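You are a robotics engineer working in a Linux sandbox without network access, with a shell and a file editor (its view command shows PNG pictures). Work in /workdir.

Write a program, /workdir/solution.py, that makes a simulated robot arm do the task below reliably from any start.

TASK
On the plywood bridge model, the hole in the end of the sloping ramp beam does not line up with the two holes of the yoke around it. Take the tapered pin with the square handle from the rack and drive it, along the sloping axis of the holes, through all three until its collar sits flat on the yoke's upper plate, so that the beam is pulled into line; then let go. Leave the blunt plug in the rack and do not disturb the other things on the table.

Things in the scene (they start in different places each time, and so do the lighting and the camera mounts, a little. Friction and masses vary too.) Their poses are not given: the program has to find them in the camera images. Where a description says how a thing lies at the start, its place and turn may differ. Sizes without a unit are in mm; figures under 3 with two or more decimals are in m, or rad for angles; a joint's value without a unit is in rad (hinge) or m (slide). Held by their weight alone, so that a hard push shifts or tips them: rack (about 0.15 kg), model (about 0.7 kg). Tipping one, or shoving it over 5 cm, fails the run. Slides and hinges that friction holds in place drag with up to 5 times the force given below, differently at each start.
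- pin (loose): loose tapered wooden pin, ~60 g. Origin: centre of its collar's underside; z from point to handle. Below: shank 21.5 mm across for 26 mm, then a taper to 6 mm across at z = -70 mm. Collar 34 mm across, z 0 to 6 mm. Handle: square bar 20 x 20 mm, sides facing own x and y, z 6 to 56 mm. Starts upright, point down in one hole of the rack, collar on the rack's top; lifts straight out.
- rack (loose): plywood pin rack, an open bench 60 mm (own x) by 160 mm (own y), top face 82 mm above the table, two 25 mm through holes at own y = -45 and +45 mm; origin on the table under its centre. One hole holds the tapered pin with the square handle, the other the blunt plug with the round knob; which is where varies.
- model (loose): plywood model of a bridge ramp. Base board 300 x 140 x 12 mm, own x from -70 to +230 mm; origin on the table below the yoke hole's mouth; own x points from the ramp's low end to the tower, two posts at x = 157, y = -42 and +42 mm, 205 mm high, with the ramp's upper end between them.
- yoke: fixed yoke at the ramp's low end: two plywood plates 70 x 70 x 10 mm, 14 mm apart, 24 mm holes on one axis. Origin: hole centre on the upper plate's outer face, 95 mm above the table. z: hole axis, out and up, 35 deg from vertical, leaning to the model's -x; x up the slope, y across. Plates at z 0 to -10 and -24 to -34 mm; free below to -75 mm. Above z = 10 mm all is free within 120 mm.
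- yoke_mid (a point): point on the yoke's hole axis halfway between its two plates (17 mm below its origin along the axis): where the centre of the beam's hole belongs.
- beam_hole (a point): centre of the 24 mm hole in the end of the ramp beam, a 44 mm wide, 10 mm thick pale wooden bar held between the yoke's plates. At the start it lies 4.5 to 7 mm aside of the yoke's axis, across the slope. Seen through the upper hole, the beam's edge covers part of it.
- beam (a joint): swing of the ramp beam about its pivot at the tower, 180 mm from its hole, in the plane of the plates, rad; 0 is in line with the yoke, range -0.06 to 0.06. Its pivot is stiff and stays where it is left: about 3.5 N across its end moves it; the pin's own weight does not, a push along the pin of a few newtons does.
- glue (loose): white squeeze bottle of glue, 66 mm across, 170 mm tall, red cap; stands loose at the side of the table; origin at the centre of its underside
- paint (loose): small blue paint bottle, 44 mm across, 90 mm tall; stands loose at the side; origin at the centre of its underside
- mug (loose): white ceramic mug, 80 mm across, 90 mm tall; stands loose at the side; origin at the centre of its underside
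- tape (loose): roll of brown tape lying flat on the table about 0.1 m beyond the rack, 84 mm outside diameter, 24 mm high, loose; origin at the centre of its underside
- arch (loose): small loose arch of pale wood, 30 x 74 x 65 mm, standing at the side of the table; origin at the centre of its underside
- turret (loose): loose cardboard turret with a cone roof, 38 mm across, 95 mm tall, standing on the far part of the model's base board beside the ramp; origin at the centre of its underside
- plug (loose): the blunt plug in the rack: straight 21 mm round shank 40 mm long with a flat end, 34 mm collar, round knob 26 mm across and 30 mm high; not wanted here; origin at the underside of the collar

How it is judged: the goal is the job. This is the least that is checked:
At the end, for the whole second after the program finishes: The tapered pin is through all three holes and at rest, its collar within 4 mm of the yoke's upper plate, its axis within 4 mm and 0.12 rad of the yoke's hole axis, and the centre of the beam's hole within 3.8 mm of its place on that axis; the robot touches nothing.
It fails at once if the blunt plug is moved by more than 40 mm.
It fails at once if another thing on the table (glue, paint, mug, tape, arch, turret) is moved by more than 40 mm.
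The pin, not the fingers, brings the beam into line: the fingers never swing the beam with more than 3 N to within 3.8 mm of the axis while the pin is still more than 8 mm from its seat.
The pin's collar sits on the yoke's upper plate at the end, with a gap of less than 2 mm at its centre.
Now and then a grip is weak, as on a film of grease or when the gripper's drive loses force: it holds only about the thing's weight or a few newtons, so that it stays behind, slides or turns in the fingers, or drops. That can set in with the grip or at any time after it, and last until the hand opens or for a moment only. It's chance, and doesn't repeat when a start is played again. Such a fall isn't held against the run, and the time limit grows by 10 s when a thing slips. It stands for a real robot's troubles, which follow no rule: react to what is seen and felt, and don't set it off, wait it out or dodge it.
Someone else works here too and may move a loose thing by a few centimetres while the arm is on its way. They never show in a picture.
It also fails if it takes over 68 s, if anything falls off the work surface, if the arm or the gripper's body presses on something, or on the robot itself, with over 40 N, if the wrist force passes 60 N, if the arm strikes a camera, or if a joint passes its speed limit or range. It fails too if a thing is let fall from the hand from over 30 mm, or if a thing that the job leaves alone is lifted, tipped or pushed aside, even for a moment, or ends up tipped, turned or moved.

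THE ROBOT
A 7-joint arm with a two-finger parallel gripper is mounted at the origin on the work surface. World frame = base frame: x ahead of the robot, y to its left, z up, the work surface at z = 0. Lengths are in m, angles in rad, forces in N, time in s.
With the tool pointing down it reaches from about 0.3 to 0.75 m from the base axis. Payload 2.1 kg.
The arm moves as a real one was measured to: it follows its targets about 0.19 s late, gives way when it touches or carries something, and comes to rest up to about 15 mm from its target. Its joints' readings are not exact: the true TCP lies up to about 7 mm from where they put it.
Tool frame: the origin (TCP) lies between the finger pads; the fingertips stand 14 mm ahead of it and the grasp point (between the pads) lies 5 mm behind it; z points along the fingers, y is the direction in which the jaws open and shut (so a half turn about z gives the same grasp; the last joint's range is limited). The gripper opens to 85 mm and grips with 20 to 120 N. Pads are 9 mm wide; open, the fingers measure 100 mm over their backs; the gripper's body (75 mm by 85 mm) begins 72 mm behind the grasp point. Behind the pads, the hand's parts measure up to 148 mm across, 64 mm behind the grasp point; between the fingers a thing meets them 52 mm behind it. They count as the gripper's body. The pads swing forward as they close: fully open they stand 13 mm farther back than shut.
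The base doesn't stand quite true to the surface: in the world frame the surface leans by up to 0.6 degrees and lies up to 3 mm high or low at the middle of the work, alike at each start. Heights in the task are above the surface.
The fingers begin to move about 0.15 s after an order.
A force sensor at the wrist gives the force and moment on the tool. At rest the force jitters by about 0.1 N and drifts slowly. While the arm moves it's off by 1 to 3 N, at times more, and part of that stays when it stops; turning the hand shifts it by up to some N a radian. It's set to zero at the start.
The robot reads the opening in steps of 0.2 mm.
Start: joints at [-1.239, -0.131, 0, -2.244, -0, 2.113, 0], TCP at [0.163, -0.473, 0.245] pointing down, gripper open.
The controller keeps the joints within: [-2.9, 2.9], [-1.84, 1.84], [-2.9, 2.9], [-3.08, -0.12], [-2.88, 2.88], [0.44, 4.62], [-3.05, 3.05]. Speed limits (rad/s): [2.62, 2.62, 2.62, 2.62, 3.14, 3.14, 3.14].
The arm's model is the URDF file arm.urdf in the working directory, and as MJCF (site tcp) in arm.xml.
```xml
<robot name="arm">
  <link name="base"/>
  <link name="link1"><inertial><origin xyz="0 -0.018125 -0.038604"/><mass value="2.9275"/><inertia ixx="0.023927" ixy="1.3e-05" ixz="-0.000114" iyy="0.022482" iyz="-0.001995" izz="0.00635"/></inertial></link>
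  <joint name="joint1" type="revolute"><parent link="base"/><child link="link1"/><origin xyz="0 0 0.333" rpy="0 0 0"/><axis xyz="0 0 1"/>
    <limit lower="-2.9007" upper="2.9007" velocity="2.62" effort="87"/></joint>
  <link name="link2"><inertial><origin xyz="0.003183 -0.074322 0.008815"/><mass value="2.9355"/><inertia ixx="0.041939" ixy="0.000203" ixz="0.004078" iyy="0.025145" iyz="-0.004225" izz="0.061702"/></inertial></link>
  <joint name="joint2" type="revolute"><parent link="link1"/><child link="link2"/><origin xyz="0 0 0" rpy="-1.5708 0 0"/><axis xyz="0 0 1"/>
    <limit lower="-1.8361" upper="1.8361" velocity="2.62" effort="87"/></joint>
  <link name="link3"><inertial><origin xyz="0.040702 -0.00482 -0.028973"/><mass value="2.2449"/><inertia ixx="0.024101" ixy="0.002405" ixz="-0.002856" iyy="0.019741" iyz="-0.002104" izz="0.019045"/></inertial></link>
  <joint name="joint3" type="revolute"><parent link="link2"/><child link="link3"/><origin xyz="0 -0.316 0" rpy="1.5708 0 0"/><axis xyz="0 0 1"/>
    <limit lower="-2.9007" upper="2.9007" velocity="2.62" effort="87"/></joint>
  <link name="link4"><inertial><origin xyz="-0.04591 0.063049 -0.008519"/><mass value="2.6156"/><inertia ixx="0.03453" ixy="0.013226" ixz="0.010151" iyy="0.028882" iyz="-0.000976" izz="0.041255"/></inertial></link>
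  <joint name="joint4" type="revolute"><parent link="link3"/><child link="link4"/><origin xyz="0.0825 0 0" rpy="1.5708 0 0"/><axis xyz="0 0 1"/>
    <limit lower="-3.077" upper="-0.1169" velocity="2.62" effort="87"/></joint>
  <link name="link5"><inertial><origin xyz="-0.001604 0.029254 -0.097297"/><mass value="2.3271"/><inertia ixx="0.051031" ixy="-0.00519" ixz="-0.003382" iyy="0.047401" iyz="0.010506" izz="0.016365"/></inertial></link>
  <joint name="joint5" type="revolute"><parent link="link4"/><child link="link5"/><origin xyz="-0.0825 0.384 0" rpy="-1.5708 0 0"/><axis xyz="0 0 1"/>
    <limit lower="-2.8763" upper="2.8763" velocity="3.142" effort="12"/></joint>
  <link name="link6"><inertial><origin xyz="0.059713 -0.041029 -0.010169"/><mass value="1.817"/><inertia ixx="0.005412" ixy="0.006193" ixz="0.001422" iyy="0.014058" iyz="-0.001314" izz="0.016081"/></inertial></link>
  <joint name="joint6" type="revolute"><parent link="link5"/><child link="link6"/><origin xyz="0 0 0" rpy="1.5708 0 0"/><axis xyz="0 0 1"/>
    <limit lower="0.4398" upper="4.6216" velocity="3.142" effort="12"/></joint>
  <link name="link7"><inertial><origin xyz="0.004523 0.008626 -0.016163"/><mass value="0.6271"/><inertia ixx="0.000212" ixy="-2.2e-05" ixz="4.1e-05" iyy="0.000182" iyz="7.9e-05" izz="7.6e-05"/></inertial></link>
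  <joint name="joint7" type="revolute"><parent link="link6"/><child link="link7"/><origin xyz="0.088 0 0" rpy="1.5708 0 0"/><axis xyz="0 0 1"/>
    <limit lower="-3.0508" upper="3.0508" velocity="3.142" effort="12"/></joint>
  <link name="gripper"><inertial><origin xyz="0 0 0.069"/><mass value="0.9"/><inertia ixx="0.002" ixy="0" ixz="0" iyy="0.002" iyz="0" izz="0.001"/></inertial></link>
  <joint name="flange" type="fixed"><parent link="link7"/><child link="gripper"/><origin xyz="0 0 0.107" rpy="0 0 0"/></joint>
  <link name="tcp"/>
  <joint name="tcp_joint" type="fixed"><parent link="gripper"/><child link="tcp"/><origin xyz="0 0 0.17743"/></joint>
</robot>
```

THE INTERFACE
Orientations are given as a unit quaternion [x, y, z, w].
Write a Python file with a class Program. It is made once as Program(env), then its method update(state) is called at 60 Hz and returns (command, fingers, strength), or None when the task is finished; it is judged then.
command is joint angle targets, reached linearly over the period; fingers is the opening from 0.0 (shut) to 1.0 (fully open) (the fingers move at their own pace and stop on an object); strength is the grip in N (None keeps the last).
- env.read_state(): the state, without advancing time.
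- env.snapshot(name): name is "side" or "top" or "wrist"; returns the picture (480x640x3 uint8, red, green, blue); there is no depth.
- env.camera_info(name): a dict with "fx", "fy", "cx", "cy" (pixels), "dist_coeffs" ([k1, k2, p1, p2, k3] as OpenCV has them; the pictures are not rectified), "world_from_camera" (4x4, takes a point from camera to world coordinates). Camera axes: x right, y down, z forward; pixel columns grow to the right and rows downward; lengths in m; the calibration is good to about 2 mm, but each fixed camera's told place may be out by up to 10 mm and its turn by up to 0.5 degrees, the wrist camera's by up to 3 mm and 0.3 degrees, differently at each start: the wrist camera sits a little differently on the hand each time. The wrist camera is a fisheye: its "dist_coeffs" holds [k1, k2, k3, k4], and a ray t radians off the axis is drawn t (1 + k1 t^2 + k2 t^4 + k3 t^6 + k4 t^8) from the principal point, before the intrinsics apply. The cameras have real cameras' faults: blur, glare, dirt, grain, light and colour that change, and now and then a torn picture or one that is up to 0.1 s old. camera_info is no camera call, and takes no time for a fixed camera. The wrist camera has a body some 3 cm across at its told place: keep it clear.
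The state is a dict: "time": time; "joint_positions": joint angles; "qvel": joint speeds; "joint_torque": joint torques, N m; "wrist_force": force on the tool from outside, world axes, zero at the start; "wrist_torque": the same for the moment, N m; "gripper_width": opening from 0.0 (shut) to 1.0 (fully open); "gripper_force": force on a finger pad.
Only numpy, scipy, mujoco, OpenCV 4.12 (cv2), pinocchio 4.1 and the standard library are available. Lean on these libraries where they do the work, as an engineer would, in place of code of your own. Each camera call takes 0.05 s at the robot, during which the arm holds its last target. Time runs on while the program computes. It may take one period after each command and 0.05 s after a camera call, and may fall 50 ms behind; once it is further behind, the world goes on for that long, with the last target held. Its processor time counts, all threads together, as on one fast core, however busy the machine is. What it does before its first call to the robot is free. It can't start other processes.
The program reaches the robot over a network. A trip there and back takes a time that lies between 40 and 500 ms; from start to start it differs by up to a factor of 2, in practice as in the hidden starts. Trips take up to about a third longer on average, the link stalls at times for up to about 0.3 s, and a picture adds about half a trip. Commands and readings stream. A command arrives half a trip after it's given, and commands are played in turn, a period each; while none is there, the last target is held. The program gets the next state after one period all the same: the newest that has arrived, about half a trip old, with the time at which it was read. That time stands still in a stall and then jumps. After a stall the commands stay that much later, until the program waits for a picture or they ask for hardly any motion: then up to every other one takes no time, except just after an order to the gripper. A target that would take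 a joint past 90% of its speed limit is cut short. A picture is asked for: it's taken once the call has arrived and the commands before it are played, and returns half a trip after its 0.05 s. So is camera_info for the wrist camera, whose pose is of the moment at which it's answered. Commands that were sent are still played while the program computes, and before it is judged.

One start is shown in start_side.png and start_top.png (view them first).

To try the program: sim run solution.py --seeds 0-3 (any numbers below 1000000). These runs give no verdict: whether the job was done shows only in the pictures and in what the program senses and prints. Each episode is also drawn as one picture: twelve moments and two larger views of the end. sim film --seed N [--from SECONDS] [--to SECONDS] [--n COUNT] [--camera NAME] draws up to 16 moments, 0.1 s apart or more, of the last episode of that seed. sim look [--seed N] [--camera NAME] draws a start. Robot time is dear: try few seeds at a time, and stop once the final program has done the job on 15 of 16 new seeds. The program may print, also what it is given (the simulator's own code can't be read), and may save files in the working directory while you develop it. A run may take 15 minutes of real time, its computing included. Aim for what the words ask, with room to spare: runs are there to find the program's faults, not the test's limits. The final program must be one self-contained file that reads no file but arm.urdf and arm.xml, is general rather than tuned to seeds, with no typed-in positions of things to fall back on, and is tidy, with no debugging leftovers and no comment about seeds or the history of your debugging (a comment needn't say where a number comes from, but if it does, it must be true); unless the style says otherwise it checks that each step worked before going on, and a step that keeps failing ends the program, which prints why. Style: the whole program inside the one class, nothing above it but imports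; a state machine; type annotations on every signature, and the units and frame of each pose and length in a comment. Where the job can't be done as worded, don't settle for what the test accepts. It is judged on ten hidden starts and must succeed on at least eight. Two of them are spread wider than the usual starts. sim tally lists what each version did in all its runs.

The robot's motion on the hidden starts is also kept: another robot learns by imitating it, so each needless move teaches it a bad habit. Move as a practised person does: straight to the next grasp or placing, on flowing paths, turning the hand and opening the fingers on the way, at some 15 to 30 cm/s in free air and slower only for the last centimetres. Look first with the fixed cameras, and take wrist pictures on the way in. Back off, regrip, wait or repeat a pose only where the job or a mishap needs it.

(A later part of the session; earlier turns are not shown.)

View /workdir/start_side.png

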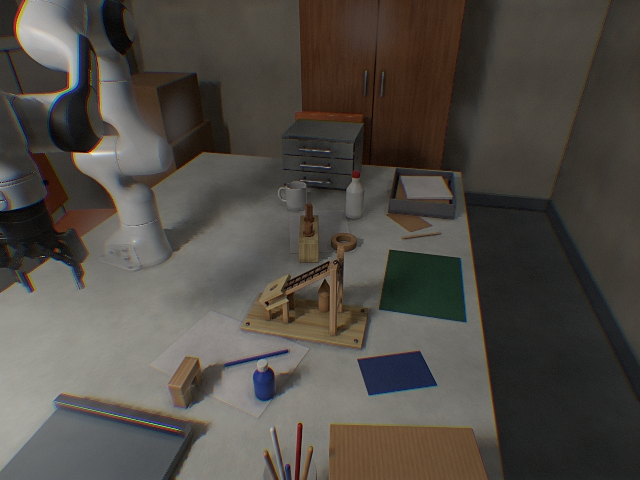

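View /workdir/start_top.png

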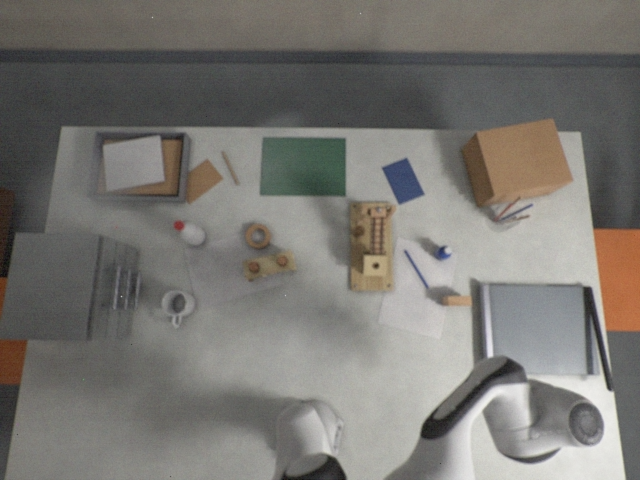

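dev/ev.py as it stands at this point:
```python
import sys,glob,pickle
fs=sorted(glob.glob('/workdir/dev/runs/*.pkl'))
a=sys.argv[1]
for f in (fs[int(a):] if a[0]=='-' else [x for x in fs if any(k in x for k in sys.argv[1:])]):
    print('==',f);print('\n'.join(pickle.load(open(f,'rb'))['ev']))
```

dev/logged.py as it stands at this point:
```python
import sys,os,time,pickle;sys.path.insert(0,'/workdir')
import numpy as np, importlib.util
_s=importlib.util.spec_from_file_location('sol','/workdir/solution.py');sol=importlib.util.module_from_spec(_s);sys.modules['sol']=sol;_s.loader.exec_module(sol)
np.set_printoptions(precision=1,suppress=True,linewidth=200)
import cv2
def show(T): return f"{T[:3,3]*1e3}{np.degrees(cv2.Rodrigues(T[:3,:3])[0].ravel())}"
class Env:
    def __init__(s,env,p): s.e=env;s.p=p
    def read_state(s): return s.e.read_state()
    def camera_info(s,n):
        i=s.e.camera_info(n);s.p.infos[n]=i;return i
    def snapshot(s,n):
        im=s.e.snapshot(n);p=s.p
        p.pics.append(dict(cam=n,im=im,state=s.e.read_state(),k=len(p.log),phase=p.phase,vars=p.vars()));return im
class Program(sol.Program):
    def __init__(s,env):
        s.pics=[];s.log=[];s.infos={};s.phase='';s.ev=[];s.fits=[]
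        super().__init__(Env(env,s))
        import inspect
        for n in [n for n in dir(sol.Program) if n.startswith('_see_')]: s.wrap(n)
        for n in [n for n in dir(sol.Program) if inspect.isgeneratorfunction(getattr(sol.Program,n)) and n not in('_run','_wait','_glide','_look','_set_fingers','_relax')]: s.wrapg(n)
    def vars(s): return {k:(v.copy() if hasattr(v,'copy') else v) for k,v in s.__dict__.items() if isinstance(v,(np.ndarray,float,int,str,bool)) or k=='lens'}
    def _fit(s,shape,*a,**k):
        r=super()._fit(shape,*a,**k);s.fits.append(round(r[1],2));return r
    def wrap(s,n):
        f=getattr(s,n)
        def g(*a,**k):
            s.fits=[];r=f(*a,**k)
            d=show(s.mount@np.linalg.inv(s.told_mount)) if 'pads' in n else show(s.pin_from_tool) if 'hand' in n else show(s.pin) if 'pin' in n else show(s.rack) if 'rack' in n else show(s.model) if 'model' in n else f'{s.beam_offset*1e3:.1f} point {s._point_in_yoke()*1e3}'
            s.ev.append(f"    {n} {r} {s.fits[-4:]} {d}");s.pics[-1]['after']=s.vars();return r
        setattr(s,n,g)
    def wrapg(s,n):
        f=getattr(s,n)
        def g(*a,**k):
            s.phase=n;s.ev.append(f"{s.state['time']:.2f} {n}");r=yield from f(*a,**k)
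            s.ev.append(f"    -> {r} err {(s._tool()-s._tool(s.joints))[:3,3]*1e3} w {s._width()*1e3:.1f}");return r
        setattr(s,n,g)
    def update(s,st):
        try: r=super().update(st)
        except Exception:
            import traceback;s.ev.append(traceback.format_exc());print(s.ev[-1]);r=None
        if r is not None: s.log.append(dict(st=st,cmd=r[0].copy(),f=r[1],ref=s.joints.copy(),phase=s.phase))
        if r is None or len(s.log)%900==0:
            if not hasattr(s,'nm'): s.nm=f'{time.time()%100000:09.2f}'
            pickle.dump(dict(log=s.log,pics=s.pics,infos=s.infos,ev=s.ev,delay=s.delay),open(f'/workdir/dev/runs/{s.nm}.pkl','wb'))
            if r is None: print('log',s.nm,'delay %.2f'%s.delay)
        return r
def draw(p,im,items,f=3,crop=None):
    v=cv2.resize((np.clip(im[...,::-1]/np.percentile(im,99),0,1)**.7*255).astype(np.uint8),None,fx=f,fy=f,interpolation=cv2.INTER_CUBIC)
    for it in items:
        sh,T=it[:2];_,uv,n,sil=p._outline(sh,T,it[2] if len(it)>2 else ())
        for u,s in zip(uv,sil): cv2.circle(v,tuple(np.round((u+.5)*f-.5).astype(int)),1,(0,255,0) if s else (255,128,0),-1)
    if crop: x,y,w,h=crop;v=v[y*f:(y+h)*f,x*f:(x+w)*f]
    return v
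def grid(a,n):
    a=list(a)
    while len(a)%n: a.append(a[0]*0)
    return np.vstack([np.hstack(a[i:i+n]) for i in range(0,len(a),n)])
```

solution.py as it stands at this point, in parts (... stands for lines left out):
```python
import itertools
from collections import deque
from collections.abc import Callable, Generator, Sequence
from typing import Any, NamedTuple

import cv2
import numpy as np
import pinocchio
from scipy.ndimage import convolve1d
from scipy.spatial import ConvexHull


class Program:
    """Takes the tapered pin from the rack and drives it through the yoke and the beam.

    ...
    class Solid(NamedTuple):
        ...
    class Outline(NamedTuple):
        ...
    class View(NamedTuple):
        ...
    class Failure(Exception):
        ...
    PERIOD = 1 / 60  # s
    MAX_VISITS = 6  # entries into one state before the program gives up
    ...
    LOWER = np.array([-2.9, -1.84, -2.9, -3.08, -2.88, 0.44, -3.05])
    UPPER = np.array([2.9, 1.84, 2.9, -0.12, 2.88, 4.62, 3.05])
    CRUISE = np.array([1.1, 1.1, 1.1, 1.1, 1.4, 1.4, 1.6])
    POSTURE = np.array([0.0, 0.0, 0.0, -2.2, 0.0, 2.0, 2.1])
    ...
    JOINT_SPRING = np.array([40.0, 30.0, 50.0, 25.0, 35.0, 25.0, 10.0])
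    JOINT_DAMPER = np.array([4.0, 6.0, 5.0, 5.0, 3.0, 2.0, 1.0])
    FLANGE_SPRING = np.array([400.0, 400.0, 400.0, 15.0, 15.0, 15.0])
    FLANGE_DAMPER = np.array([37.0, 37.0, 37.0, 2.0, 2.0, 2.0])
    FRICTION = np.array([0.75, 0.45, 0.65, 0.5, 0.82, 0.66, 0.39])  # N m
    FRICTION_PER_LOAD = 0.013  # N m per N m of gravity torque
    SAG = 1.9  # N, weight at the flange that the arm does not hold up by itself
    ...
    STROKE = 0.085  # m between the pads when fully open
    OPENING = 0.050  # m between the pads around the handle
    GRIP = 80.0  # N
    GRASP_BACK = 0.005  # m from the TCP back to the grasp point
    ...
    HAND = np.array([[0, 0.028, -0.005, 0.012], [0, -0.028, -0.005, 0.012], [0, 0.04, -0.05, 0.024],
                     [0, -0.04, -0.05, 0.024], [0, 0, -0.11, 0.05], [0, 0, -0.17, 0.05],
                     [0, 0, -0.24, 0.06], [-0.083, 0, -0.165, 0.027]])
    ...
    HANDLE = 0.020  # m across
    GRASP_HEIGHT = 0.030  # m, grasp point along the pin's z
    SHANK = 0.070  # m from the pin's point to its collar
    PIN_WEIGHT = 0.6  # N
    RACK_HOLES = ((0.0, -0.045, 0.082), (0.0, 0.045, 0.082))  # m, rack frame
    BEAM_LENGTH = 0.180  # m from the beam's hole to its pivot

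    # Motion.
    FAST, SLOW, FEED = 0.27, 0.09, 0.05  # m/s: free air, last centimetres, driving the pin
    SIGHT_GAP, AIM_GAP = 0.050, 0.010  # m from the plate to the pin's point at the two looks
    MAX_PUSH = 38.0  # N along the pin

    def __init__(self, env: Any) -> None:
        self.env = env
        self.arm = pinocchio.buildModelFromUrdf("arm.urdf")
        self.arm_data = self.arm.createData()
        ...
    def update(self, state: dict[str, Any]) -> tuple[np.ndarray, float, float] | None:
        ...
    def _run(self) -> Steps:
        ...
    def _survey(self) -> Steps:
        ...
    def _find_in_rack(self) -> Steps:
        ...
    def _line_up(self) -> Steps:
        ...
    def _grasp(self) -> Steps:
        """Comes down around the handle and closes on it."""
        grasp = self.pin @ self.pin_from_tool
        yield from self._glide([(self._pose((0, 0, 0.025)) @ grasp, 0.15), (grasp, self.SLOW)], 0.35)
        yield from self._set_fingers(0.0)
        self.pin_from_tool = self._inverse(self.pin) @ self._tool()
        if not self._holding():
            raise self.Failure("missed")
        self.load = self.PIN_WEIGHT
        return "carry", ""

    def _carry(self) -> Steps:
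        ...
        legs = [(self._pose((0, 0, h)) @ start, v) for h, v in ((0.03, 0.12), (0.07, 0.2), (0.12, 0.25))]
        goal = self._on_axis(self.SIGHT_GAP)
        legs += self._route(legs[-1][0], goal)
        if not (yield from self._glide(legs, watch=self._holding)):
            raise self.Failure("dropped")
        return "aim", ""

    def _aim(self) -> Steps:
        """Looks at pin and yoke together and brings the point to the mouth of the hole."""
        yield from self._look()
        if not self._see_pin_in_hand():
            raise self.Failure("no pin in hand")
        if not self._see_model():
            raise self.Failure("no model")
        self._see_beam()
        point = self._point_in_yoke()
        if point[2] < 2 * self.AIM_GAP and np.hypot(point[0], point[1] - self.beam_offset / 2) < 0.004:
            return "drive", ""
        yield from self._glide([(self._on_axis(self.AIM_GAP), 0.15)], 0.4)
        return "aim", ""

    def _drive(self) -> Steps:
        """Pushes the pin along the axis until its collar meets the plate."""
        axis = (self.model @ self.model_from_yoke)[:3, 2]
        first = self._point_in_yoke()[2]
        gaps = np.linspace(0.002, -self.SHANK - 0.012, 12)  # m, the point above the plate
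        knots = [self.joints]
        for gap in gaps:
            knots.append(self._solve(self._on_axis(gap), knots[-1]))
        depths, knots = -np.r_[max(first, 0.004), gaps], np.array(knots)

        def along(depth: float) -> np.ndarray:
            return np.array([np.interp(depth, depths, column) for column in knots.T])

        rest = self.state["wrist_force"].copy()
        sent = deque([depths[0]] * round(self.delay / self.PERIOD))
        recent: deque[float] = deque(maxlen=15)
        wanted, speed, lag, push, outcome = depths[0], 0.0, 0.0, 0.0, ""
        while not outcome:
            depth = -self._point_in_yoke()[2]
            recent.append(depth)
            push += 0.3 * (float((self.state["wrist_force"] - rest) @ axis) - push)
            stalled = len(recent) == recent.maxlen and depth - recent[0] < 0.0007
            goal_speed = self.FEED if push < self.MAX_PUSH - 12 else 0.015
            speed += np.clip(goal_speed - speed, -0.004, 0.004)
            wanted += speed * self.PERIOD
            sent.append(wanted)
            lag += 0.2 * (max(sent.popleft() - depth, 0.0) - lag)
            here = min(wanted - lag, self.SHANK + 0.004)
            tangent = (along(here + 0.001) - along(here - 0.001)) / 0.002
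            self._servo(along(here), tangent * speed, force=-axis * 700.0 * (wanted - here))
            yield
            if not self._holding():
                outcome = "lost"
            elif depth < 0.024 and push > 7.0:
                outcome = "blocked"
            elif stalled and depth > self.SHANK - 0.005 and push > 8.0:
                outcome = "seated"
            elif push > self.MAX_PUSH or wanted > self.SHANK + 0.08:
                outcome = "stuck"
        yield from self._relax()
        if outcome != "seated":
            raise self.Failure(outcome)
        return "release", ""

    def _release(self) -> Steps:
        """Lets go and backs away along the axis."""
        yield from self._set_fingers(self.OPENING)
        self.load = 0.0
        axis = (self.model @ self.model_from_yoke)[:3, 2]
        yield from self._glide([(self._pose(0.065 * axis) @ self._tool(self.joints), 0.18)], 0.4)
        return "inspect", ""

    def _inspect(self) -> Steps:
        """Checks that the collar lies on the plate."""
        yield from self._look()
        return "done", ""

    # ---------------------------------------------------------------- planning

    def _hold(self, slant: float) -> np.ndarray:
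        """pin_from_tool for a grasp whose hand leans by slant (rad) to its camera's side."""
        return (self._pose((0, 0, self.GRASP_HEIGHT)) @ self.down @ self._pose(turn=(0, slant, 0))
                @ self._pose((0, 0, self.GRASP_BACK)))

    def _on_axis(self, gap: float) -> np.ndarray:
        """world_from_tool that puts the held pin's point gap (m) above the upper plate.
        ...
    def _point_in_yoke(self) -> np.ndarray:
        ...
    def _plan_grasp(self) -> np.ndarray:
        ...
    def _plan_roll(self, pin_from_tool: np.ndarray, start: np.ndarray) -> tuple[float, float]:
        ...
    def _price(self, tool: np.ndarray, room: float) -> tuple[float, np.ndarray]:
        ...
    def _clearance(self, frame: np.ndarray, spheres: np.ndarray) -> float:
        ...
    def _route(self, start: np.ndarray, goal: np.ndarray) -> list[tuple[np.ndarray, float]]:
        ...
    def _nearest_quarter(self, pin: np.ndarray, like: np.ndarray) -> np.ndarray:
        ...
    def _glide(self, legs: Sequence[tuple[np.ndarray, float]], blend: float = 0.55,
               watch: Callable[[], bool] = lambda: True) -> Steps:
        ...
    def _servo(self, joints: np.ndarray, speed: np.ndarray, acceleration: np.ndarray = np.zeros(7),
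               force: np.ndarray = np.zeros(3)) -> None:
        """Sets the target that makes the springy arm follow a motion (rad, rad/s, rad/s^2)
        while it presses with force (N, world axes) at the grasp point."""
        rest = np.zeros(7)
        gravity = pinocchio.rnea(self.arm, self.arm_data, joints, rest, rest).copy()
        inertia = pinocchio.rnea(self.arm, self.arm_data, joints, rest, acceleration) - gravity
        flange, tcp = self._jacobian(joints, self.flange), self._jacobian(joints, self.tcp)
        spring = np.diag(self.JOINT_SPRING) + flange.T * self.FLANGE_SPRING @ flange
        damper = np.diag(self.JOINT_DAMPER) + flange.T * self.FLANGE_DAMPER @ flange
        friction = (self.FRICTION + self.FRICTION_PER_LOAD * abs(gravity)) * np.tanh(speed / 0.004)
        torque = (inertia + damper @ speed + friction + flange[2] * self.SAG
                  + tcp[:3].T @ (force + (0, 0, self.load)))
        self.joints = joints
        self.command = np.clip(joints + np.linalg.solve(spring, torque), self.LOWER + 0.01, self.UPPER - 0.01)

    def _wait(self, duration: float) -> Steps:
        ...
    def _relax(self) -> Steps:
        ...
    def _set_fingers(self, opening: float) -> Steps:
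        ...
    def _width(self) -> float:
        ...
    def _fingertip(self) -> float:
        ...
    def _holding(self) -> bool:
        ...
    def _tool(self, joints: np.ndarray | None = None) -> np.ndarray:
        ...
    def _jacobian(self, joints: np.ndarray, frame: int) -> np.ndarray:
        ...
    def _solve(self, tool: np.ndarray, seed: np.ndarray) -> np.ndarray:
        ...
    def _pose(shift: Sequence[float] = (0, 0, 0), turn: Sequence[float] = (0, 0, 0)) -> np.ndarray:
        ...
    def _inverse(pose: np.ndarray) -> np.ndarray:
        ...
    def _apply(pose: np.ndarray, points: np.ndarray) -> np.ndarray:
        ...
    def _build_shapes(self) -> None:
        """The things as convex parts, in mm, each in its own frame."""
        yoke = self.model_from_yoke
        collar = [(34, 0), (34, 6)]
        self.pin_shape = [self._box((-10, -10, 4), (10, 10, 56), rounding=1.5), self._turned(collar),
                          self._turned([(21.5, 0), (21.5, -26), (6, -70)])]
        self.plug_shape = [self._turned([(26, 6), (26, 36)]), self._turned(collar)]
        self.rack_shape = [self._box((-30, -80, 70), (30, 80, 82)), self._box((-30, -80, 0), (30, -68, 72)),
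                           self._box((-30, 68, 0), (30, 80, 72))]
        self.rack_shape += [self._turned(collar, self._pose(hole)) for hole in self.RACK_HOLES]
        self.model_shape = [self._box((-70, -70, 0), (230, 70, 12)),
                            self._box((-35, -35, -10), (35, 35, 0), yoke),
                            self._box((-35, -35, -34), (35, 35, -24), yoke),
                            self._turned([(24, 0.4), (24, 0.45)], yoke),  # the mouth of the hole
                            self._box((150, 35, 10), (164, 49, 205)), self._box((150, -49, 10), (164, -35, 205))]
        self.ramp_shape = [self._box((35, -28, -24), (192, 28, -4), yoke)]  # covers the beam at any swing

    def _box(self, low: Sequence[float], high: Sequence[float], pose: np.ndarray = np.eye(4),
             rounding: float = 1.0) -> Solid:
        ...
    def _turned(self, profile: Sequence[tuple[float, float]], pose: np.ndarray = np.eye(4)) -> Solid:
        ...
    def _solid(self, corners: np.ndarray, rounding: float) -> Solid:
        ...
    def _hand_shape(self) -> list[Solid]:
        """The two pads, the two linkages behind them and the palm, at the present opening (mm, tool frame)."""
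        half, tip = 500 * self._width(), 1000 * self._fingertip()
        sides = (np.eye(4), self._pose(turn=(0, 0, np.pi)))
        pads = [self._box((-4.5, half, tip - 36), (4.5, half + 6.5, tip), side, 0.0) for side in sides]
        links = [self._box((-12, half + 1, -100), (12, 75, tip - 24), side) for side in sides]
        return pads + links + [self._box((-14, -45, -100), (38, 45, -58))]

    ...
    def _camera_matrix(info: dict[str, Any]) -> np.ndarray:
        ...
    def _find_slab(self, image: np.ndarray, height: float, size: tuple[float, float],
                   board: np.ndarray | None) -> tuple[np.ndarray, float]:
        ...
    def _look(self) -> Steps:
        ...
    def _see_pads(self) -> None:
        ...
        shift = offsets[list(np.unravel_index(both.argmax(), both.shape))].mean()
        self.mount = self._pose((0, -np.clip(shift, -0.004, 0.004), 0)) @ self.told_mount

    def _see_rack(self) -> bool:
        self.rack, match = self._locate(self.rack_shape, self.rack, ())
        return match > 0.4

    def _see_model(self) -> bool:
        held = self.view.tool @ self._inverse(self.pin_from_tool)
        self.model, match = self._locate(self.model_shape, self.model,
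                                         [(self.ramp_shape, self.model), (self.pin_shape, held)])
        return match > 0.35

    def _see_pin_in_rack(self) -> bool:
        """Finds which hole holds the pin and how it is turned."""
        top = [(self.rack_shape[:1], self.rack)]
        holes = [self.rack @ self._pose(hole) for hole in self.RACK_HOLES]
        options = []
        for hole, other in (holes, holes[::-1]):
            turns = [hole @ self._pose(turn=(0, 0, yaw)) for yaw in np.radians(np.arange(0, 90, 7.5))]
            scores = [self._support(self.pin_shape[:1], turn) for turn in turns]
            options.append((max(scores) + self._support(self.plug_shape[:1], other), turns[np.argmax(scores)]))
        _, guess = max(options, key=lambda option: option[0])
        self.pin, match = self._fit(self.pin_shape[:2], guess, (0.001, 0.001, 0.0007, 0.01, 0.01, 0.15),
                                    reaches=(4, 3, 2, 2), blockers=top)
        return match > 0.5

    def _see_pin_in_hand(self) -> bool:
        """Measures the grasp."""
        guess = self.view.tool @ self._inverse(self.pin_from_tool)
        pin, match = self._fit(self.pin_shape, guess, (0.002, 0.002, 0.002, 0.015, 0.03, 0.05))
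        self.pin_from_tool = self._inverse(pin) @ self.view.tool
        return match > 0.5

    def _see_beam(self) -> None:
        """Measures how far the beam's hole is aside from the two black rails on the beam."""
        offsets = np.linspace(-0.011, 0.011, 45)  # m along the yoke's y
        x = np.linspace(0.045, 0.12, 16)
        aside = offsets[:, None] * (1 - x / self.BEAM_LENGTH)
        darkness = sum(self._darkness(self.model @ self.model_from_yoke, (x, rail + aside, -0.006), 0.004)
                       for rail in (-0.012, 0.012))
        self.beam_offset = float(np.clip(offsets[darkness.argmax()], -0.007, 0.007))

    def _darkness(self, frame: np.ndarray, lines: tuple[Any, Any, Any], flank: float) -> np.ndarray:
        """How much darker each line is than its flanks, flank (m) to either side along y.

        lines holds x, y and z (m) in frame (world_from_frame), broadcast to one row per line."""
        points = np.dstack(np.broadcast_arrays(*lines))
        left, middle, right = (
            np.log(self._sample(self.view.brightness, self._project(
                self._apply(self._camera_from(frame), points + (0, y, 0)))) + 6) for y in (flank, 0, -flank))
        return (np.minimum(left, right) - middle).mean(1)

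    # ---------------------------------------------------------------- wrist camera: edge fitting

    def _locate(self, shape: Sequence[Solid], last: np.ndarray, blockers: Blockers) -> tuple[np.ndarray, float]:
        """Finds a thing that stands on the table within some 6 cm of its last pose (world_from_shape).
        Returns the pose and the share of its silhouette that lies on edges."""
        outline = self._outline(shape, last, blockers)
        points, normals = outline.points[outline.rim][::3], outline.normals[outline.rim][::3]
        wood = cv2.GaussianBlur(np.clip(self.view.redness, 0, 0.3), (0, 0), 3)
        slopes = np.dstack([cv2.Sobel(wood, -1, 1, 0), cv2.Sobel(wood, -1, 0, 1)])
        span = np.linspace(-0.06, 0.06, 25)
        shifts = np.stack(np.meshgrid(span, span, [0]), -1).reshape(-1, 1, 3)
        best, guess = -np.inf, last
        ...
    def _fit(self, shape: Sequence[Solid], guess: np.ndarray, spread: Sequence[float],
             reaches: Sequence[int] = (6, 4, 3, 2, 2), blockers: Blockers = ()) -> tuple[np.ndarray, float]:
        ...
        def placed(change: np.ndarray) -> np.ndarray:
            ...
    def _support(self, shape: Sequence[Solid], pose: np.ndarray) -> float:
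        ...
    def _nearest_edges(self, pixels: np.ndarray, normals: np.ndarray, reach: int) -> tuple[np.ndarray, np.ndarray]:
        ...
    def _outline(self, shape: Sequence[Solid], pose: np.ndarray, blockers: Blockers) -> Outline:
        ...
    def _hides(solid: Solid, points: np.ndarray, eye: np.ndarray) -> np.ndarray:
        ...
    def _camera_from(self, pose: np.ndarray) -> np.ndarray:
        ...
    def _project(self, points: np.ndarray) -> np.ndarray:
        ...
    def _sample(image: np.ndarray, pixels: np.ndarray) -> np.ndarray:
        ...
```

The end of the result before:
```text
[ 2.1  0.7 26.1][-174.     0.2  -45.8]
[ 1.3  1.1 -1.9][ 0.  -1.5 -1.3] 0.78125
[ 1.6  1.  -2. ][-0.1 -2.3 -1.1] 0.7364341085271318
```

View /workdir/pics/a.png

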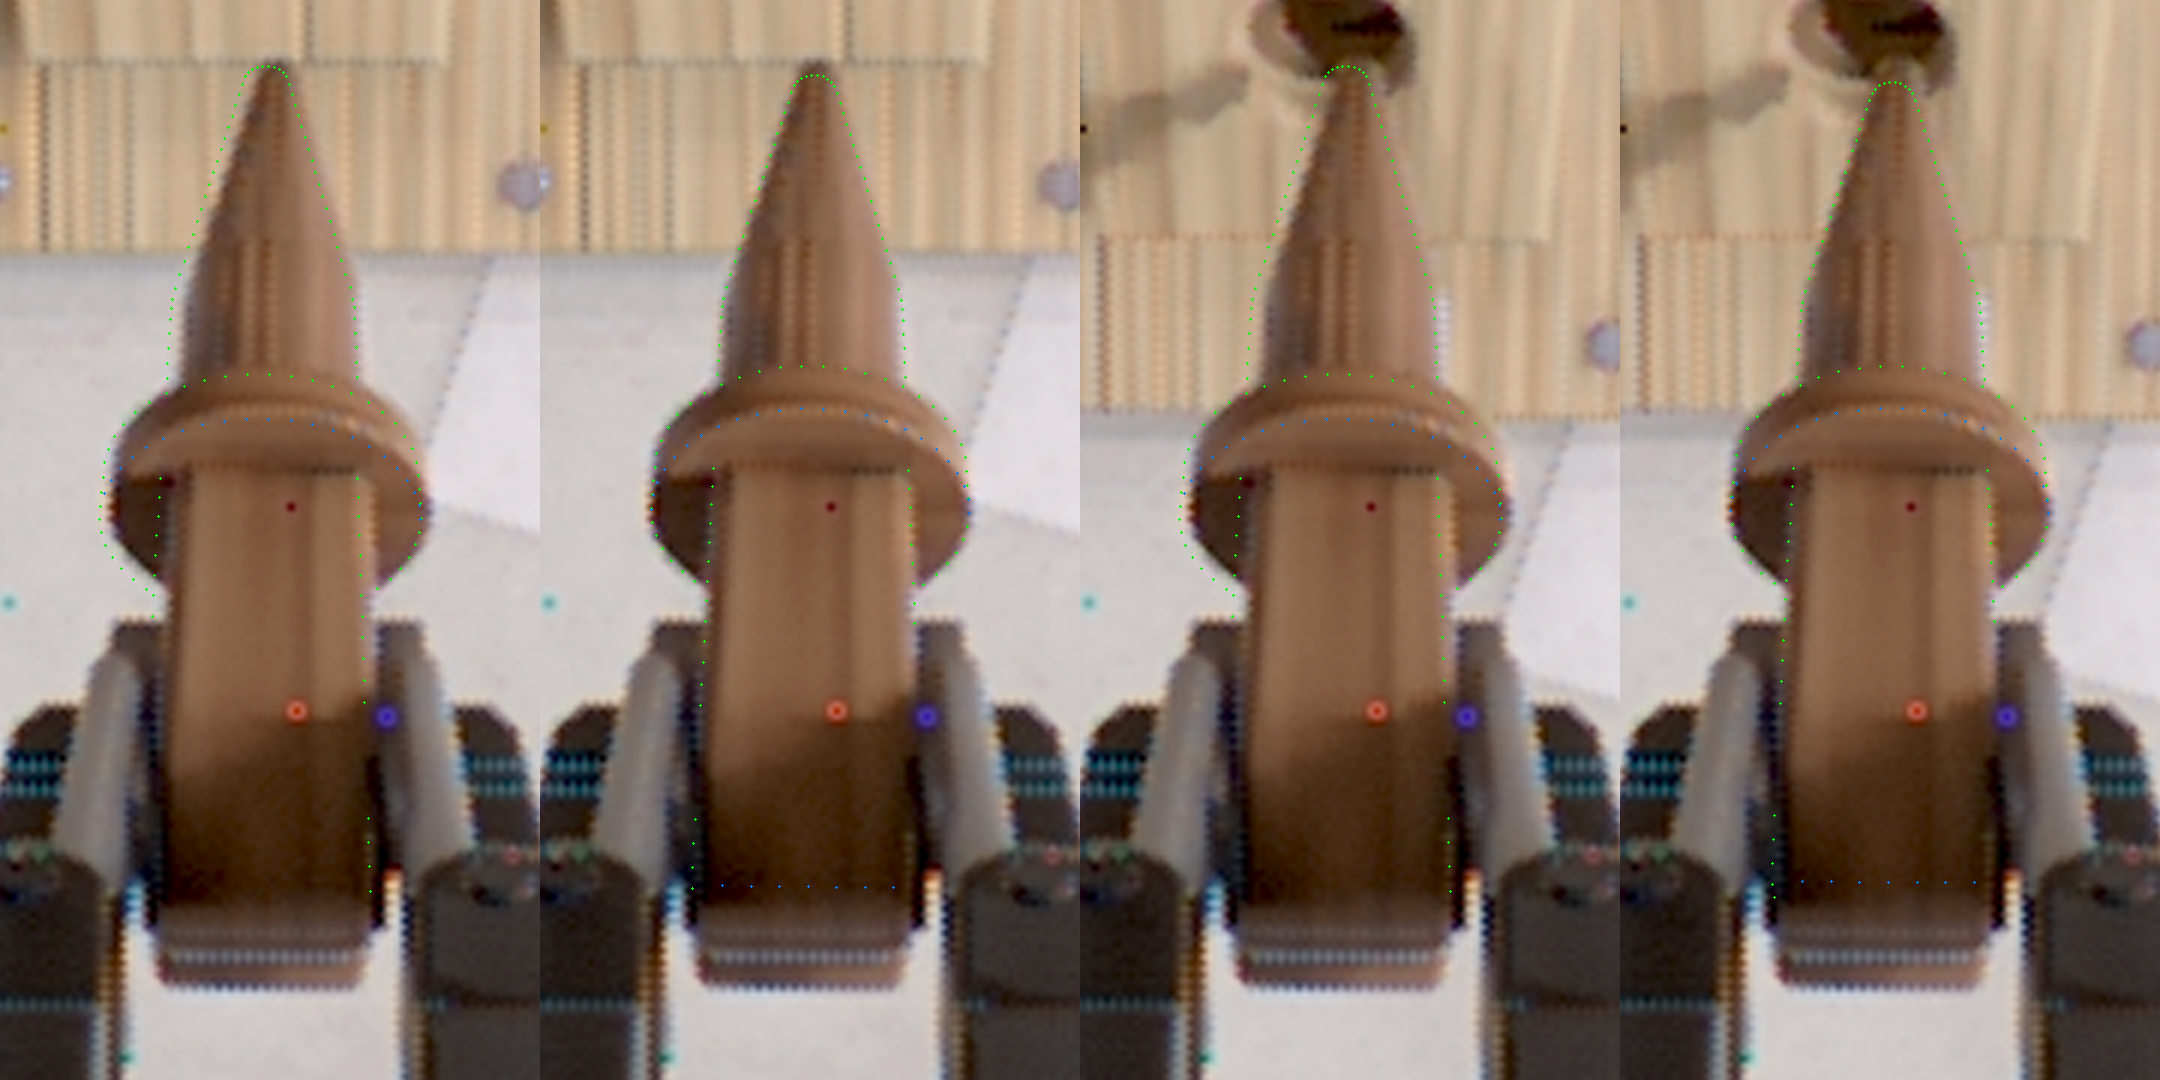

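```bash
cd /workdir; cat > dev/ed.py <<'E'
class Ed:
    def __init__(s): s.s=open('/workdir/solution.py').read()
    def r(s,a,b):
        assert s.s.count(a)==1,(s.s.count(a),a);s.s=s.s.replace(a,b)
    def m(s,name,new):
        import re
        a=s.s.index(f'    def {name}(');k=re.search(r'\n\n    (def |@|# ---)',s.s[a:])
        b=a+k.start()+1 if k else len(s.s)
        s.s=s.s[:a]+new.strip('\n')+'\n'+s.s[b:] if new else s.s[:a]+s.s[b+1:]
    def w(s): open('/workdir/solution.py','w').write(s.s)
E
python - <<'E'
import sys;sys.path.insert(0,'dev')
from ed import Ed
e=Ed()
e.r("self._box((-14, -45, -100), (38, 45, -58))","self._box((14, -45, -100), (38, 45, -57))")
e.m('_turned','''
    def _turned(self, profile: Sequence[tuple[float, float]], pose: np.ndarray = np.eye(4),
                rounding: float = 0.0) -> Solid:
        """A solid of revolution from (diameter, z) pairs, grown by rounding (all mm), placed by pose."""
        angles = np.linspace(0, 2 * np.pi, 24, endpoint=False)
        rings = [np.c_[size / 2 * np.cos(angles), size / 2 * np.sin(angles), np.full(24, z)] for size, z in profile]
        return self._solid(self._apply(pose, np.vstack(rings) / 1000), rounding / 1000)
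''')
e.r("collar = [(34, 0), (34, 6)]","collar = [(32, 1), (32, 5)]  # before its edges are rounded by 1 mm")
e.r("rounding=1.5), self._turned(collar),","rounding=1.5), self._turned(collar, rounding=1),")
e.r("[(21.5, 0), (21.5, -26), (6, -70)]","[(21.2, 0), (21.2, -26), (6, -70)]")
e.r("[self._turned([(26, 6), (26, 36)]), self._turned(collar)]","[self._turned([(24, 6), (24, 35)], rounding=1)]")
e.r("self._turned(collar, self._pose(hole))","self._turned(collar, self._pose(hole), 1)")
e.r("self._support(self.plug_shape[:1], other)","self._support(self.plug_shape, other)")
e.m('_hold','''
    def _hold(self, slant: float, point: Sequence[float] = (0, 0, GRASP_HEIGHT)) -> np.ndarray:
        """pin_from_tool for a grasp at point (m, pin frame) with the hand leaning by slant (rad)
        to its camera's side."""
        return self._pose(point) @ self.down @ self._pose(turn=(0, slant, 0)) @ self._pose((0, 0, self.GRASP_BACK))

    def _grasp_terms(self, pin_from_tool: np.ndarray) -> tuple[float, np.ndarray]:
        """Slant (rad) and grasp point (m, pin frame) of a grasp, once the jaws have centred the handle."""
        point = self._apply(pin_from_tool, np.array([0, 0, -self.GRASP_BACK])) * (1, 0, 1)
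        return float(np.arctan2(pin_from_tool[0, 2], -pin_from_tool[2, 2])), point
''')
e.r("self.pin_from_tool = self._inverse(self.pin) @ self._tool()","self.pin_from_tool = self._hold(*self._grasp_terms(self._inverse(self.pin) @ self._tool()))")
e.m('_see_pin_in_hand','''
    def _see_pin_in_hand(self) -> bool:
        """Measures the grasp. The known grasp stands unless a slid or turned one fits clearly better."""
        def pin_for(grasp: np.ndarray) -> np.ndarray:
            return self.view.tool @ self._inverse(grasp)

        known = pin_for(self.pin_from_tool)
        pin, match = self._fit(self.pin_shape, known, (0.0004, 0.001, 0.0004, 0.004, 0.003, 0.004), (4, 3, 2))
        if match < 0.75:
            shifts = np.stack(np.meshgrid(np.linspace(-0.012, 0.012, 13), [0], np.linspace(-0.032, 0.008, 21)), -1)
            starts = [pin_for(self._hold(slant)) for slant in np.radians(np.arange(-20, 76, 4))]
            for guess in self._search(self.pin_shape, starts, shifts.reshape(-1, 3), (), 3):
                slipped, better = self._fit(self.pin_shape, guess, (0.003, 0.001, 0.003, 0.004, 0.06, 0.004))
                if better > match + 0.08:
                    pin, match = slipped, better
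        self.pin_from_tool = self._inverse(pin) @ self.view.tool
        return match > 0.45

    def _search(self, shape: Sequence[Solid], starts: Sequence[np.ndarray], shifts: np.ndarray,
                blockers: Blockers, count: int) -> list[np.ndarray]:
        """Moves each of starts (world_from_shape) by the best of shifts (m, shape's frame), so that the
        silhouette lies where redness falls off, and returns the count best poses."""
        redness = cv2.GaussianBlur(np.clip(self.view.redness, 0, 0.9), (0, 0), 2)
        slopes = np.dstack([cv2.Sobel(redness, -1, 1, 0), cv2.Sobel(redness, -1, 0, 1)])
        found = []
        for start in starts:
            points, _, normals, rim = self._outline(shape, start, blockers)
            if rim.sum() > 20:
                pixels = self._project(self._apply(self._camera_from(start), points[rim][::2] + shifts[:, None]))
                score = np.tanh(-4 * (self._sample(slopes, pixels) * normals[rim][::2]).sum(2)).mean(1)
                found.append((score.max(), start @ self._pose(shifts[score.argmax()])))
        return [pose for _, pose in sorted(found, key=lambda item: -item[0])[:count]]
''')
e.m('_aim','''
    def _aim(self) -> Steps:
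        """Looks at pin and yoke together, and lines the pin up again if it is far off the axis."""
        yield from self._look()
        if not self._see_pin_in_hand():
            raise self.Failure("no pin in hand")
        if not self._see_model():
            raise self.Failure("no model")
        self._see_beam()
        point = self._point_in_yoke()
        if np.hypot(*point[:2]) < 0.022 and 0.02 < point[2] < 0.07:
            return "drive", ""
        yield from self._glide([(self._on_axis(self.SIGHT_GAP), 0.15)], 0.4)
        return "aim", "the yoke is not where it was expected"
''')
e.m('_drive','''
    def _drive(self) -> Steps:
        """Pushes the pin along the axis until its collar meets the plate.

        A push along the sloping axis alone would slide the model over the table, so the pin also
        bears down the slope, which turns the whole force toward the vertical."""
        yoke = self.model @ self.model_from_yoke
        first = -self._point_in_yoke()[2]
        depths = np.r_[first, np.arange(max(-0.008, first + 0.012), self.SHANK + 0.04, 0.008)]  # m, of the point
        knots = [self.joints]
        for depth in depths[1:]:
            knots.append(self._solve(self._on_axis(-depth), knots[-1]))
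        path = PchipInterpolator(depths, knots)

        rest = self.state["wrist_force"].copy()
        sent = deque([first] * round(self.delay / self.PERIOD))
        wanted, speed, lag, push = first, 0.0, 0.0, 0.0  # m, m/s, m, N
        deepest, since, outcome = first, self.state["time"], ""
        while not outcome:
            point = self._point_in_yoke()
            depth = -point[2] - 0.7 * max(point[0] - 0.002, 0) * (point[2] < 0)  # less any sliding of the model
            if depth > deepest + 0.0006:
                deepest, since = depth, self.state["time"]
            push += 0.3 * (float((self.state["wrist_force"] - rest) @ yoke[:3, 2]) - push)
            lag += 0.2 * (max(sent.popleft() - depth, 0.0) - lag)
            here = min(wanted - lag, depths[-1])
            pace = np.interp(here, (-0.025, -0.004, 0.028, 0.036, 0.060, 0.068), (0.12, 0.05, 0.05, 0.04, 0.04, 0.018))
            speed += np.clip(min(pace, np.interp(push, (10, 30), (0.12, 0.015))) - speed, -0.006, 0.006)
            wanted += speed * self.PERIOD
            sent.append(wanted)
            along = self.AXIAL_SPRING * (wanted - here)
            bearing = np.interp(here, (0.034, 0.044), (0, 1)) * (3.5 + 0.3 * along)
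            self._servo(path(here), path(here, 1) * speed, force=-yoke[:3, :3] @ (bearing, 0, along),
                        point=self._apply(yoke, np.array([0, 0, -0.012])))
            yield
            if not self._holding():
                outcome = "lost"
            elif depth < 0.024 and push > 6.0:
                outcome = "blocked"
            elif self.state["time"] > since + 0.2 and depth > self.SHANK - 0.005 and push > 6.0:
                outcome = "seated"
            elif push > self.MAX_PUSH or wanted > self.SHANK + 0.08:
                outcome = "stuck"
        yield from self._relax()
        if outcome != "seated":
            raise self.Failure(outcome)
        return "release", ""
''')
e.r("from scipy.ndimage","from scipy.interpolate import PchipInterpolator\nfrom scipy.ndimage")
e.r("    SIGHT_GAP, AIM_GAP = 0.050, 0.010  # m from the plate to the pin's point at the two looks","    SIGHT_GAP = 0.045  # m from the plate to the pin's point when both are looked at\n    AXIAL_SPRING = 700.0  # N/m, about the arm's own stiffness along the pin")
e.r("FAST, SLOW, FEED = 0.27, 0.09, 0.05  # m/s: free air, last centimetres, driving the pin","FAST, SLOW = 0.27, 0.09  # m/s in free air and over the last centimetres")
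e.r('''force: np.ndarray = np.zeros(3)) -> None:''','''force: np.ndarray = np.zeros(3), point: np.ndarray = np.zeros(3)) -> None:''')
e.r("(N, world axes) at the grasp point.","(N, world axes) at point (m, world).")
e.r('''        torque = (inertia + damper @ speed + friction + flange[2] * self.SAG
                  + tcp[:3].T @ (force + (0, 0, self.load)))''','''        wrench = np.r_[force + (0, 0, self.load), np.cross(point - self._tool(joints)[:3, 3], force)]
        torque = inertia + damper @ speed + friction + flange[2] * self.SAG + tcp.T @ wrench''')
e.r('''        yield from self._set_fingers(self.OPENING)
''','''        self.pin = self._tool() @ self._inverse(self.pin_from_tool)
        yield from self._set_fingers(self.OPENING)
''')
e.m('_inspect','''
    def _inspect(self) -> Steps:
        """Checks that the collar lies on the plate."""
        yield from self._look()
        self._see_model()
        self._see_pin_in_yoke()
        self._see_beam()
        return "done", ""
''')
e.m('_see_model','''
    def _see_model(self) -> bool:
        pin = self.view.tool @ self._inverse(self.pin_from_tool) if self.load else self.pin
        self.model, match = self._locate(self.model_shape, self.model,
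                                         [(self.ramp_shape, self.model), (self.pin_shape, pin)])
        return match > 0.35

    def _see_pin_in_yoke(self) -> bool:
        """Finds the pin standing in the yoke, at whatever depth."""
        yoke = self.model @ self.model_from_yoke
        plate = [(self.model_shape[1:3], self.model), (self.ramp_shape, self.model)]
        seen = self._inverse(yoke) @ self.pin
        seated = yoke @ self._pose(turn=(0, 0, np.arctan2(seen[1, 0], seen[0, 0])))
        self.pin, match = self._fit(self.pin_shape[:2], seated, (0.0007, 0.0007, 0.002, 0.015, 0.015, 0.05), blockers=plate)
        return match > 0.5
''')
e.w()
s=open('dev/logged.py').read()
s=s.replace("else show(s.pin) if 'pin' in n","else show(np.linalg.inv(s.model@s.model_from_yoke)@s.pin) if 'in_yoke' in n else show(s.pin) if 'pin' in n")
s=s.replace("d=show(s.mount@np.linalg.inv(s.told_mount)) if","d=show(s.mount@np.linalg.inv(s.told_mount))[:16] if").replace("show(s.pin_from_tool) if 'hand'","'%.1f %s'%(np.degrees(s._grasp_terms(s.pin_from_tool)[0]),s._grasp_terms(s.pin_from_tool)[1]*1e3) if 'hand'")
open('dev/logged.py','w').write(s)
E
sim run dev/logged.py --seeds 0-2; sim run dev/logged.py --seeds 9; python dev/ev.py -4
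```

```text
seed 0: ran (16.56 s, 0.75 s of it while the program computed)
  peaks (forces smoothed over 0.04 s; joint_speed as a share of its limit): {'wrist_N': 11.23, 'joint_speed': 0.42}
  printed:
    The pin is seated.
    log 020321.71 delay 0.34
seed 1: ran (17.67 s, 0.91 s of it while the program computed)
  peaks (forces smoothed over 0.04 s; joint_speed as a share of its limit): {'wrist_N': 12.32, 'joint_speed': 0.32}
  printed:
    11.0 s: the yoke is not where it was expected
    The pin is seated.
    log 020324.35 delay 0.21
seed 2: ran (15.41 s, 0.74 s of it while the program computed)
  peaks (forces smoothed over 0.04 s; joint_speed as a share of its limit): {'wrist_N': 14.13, 'joint_speed': 0.36}
  printed:
    The pin is seated.
    log 020320.99 delay 0.20
seed 0 drawn, picture: /workdir/pics/film_25_0.png
seed 1 drawn, picture: /workdir/pics/film_25_1.png
seed 2 drawn, picture: /workdir/pics/film_25_2.png
3 run
seed 9: ran (17.0 s, 0.79 s of it while the program computed)
  peaks (forces smoothed over 0.04 s; joint_speed as a share of its limit): {'wrist_N': 12.02, 'joint_speed': 0.47}
  printed:
    The pin is seated.
    log 020346.55 delay 0.29
seed 9 drawn, picture: /workdir/pics/film_26_9.png
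1 run
== /workdir/dev/runs/020320.99.pkl
0.00 _survey
    -> ('find_in_rack', '') err [0. 0. 0.] w 85.1
0.00 _find_in_rack
    _see_pads None [] [0.  0.4 0. ][0.
    _see_rack True [0.82, 0.35] [ 526.  -114.6    4.9][ -1.   -0.2 -22.3]
    _see_pin_in_rack True [0.84] [543.1 -71.3  86.2][-1.3  0.3 61.6]
    -> ('line_up', '') err [-0.2  0.9 -0.2] w 50.1
3.41 _line_up
    _see_pads None [] [0.  0.3 0. ][0.
    _see_rack True [0.83, 0.84] [ 525.9 -114.1    5. ][ -1.2  -0.5 -22.3]
    _see_pin_in_rack True [0.89] [542.5 -70.6  86. ][-1.6  0.5 62.3]
    -> ('grasp', '') err [ 2.  -0.7 -2. ] w 50.1
4.77 _grasp
    -> ('carry', '') err [ 0.7 -0.2  0.6] w 18.1
6.34 _carry
    -> ('aim', '') err [ 3.1  0.1 -0.5] w 18.1
8.68 _aim
    _see_pin_in_hand True [0.88] 9.6 [-0.1  0.  30.8]
    _see_model True [0.64, 0.64] [485.1 133.1   5. ][ -0.4   0.2 -13. ]
    _see_beam None [] -3.0 point [ 0.6 -0.5 35.5]
    -> ('drive', '') err [ 0.2  1.  -2. ] w 18.1
9.00 _drive
    -> ('release', '') err [ 0.5  0.2 -0.2] w 18.1
12.12 _release
    -> ('inspect', '') err [10.5 -0.1 -8.9] w 50.1
13.59 _inspect
    _see_model True [0.62, 0.64] [485.7 133.4   5.3][ -0.5  -0.2 -13.3]
    _see_pin_in_yoke True [0.8] [-0.8 -0.4 -2.1][  0.5  -0.6 -43.9]
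    _see_beam None [] 0.5 point [-2.5 -2.7 -9.8]
    -> ('done', '') err [ 1.6  0.4 -1. ] w 50.1
== /workdir/dev/runs/020321.71.pkl
0.00 _survey
    -> ('find_in_rack', '') err [0. 0. 0.] w 85.1
0.00 _find_in_rack
    _see_pads None [] [0.  0.6 0. ][0.
    _see_rack True [0.83, 0.39] [ 424.1 -100.2    5.7][-0.9  0.2 33.2]
    _see_pin_in_rack True [0.95] [ 448.6 -136.1   88.2][-1.   0.3 62. ]
    -> ('line_up', '') err [ 1.6  1.  -0.7] w 50.1
3.52 _line_up
    _see_pads None [] [0.  0.6 0. ][0.
    _see_rack True [0.83, 0.83] [ 422.4 -101.1    5.3][-1.   0.2 33.2]
    _see_pin_in_rack True [0.85] [ 446.9 -137.1   87.8][-0.9  0.3 60.8]
    -> ('grasp', '') err [ 0.7 -1.6 -0.5] w 50.1
4.99 _grasp
    -> ('carry', '') err [ 0.9 -0.4  0.8] w 18.1
6.70 _carry
    -> ('aim', '') err [ 10.7 -10.    7.2] w 18.1
9.45 _aim
    _see_pin_in_hand True [0.8] 9.6 [ 0.3  0.  31. ]
    _see_model True [0.82, 0.81] [449.1 192.7   2.8][ -0.4   0.2 -15.7]
    _see_beam None [] -1.5 point [-4.3 -0.6 42. ]
    -> ('drive', '') err [-0.1  1.  -1.5] w 18.1
9.93 _drive
    -> ('release', '') err [ 0.8  0.3 -0.2] w 18.1
13.12 _release
    -> ('inspect', '') err [ 11.6  -0.4 -10.7] w 50.1
14.59 _inspect
    _see_model True [0.75, 0.75] [450.6 193.1   2.4][ -0.6  -0.4 -15.9]
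    _see_pin_in_yoke True [0.72] [-0.8 -0.5 -0.4][ -0.   -0.1 -45. ]
    _see_beam None [] 2.5 point [-2.2 -2.1 -5.3]
    -> ('done', '') err [ 1.3  0.6 -0.8] w 50.1
== /workdir/dev/runs/020324.35.pkl
0.00 _survey
    -> ('find_in_rack', '') err [0. 0. 0.] w 85.1
0.00 _find_in_rack
    _see_pads None [] [ 0.  -1.8 -0. ]
    _see_rack True [0.82, 0.36] [569.5  52.1   3.8][-1.1 -0.2  1.2]
    _see_pin_in_rack True [0.85] [568.2  98.7  85. ][-1.1  0.3 74.6]
    -> ('line_up', '') err [-0.5  0.5 -0.2] w 50.1
4.07 _line_up
    _see_pads None [] [ 0. -2. -0.][0.
    _see_rack True [0.73, 0.73] [569.4  53.6   3.6][-0.9 -0.4  1.3]
    _see_pin_in_rack True [0.79] [567.9  99.6  84.9][-1.   0.3 76.8]
    -> ('grasp', '') err [-0.4  0.  -0.3] w 50.1
5.42 _grasp
    -> ('carry', '') err [0.6 0.1 0.3] w 18.1
7.02 _carry
    -> ('aim', '') err [ 2.9 -1.7 -0.2] w 17.9
9.91 _aim
    _see_pin_in_hand True [0.72, 0.83, 0.84, 0.81] 30.6 [-2.9  0.  34.2]
    _see_model True [0.77, 0.28] [ 446.9 -215.9    4.5][-1.   0.2 16.3]
    _see_beam None [] -3.0 point [-6.8 21.7 38. ]
    -> ('aim', 'the yoke is not where it was expected') err [-1.9  2.5 -1. ] w 17.9
11.02 _aim
    _see_pin_in_hand True [0.81] 30.6 [-2.9  0.  34.1]
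    _see_model True [0.91, 0.91] [ 446.5 -215.9    4.9][-1.2  0.2 16.1]
    _see_beam None [] -2.0 point [-0.7 -1.9 45.2]
    -> ('drive', '') err [-1.1 -0.1  0.2] w 17.9
11.33 _drive
    -> ('release', '') err [ 0.  0. -0.] w 17.9
14.49 _release
    -> ('inspect', '') err [ 4.8 -1.3 -5.1] w 50.1
15.88 _inspect
    _see_model True [0.9, 0.9] [ 447.1 -214.8    5. ][-1.1  0.1 16.3]
    _see_pin_in_yoke True [0.94] [-0.1 -1.1  0.5][   0.2   -0.3 -165.9]
    _see_beam None [] 0.5 point [-4.8 -2.  -8.7]
    -> ('done', '') err [ 0.3 -0.8 -1.8] w 50.1
== /workdir/dev/runs/020346.55.pkl
0.00 _survey
    -> ('find_in_rack', '') err [0. 0. 0.] w 85.1
0.00 _find_in_rack
    _see_pads None [] [-0.   1.1  0. ]
    _see_rack True [0.78, 0.38] [557.   58.6   4. ][-1.1 -0.3  3.6]
    _see_pin_in_rack True [0.79] [553.6 105.3  85.2][-1.2  0.2 61.3]
    -> ('line_up', '') err [-0.5  0.5 -0.2] w 50.1
4.31 _line_up
    _see_pads None [] [-0.   1.3  0. ]
    _see_rack True [0.78, 0.79] [552.7  63.8   4.7][-0.8 -0.5  4.1]
    _see_pin_in_rack True [0.67] [548.8 109.8  85.9][-1.  -0.1 57.7]
    -> ('grasp', '') err [ 1.8  0.3 -1.6] w 50.1
6.08 _grasp
    -> ('carry', '') err [-0.3 -0.4  0.7] w 17.9
7.75 _carry
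    -> ('aim', '') err [5.1 3.3 0.5] w 17.9
10.01 _aim
    _see_pin_in_hand True [0.68, 0.8, 0.72, 0.74] 28.6 [-0.5  0.  32.4]
    _see_model True [0.87, 0.48] [ 522.6 -133.7    5. ][-1.2 -0.4 10.3]
    _see_beam None [] -2.0 point [-1.7  8.4 35.1]
    -> ('drive', '') err [ 0.2 -2.1 -1.4] w 17.9
10.44 _drive
    -> ('release', '') err [ 0.  0. -0.] w 17.9
13.62 _release
    -> ('inspect', '') err [ 9.2 -0.8 -9.3] w 50.1
15.09 _inspect
    _see_model True [0.91, 0.91] [ 522.7 -133.2    4.9][-1.4 -0.7 10.4]
    _see_pin_in_yoke True [0.75] [-0.4 -0.9  1.1][   0.5   -0.2 -179.6]
    _see_beam None [] 0.5 point [-2.8 -1.5 -6.3]
    -> ('done', '') err [ 1.3 -0.9 -0.8] w 50.1
```

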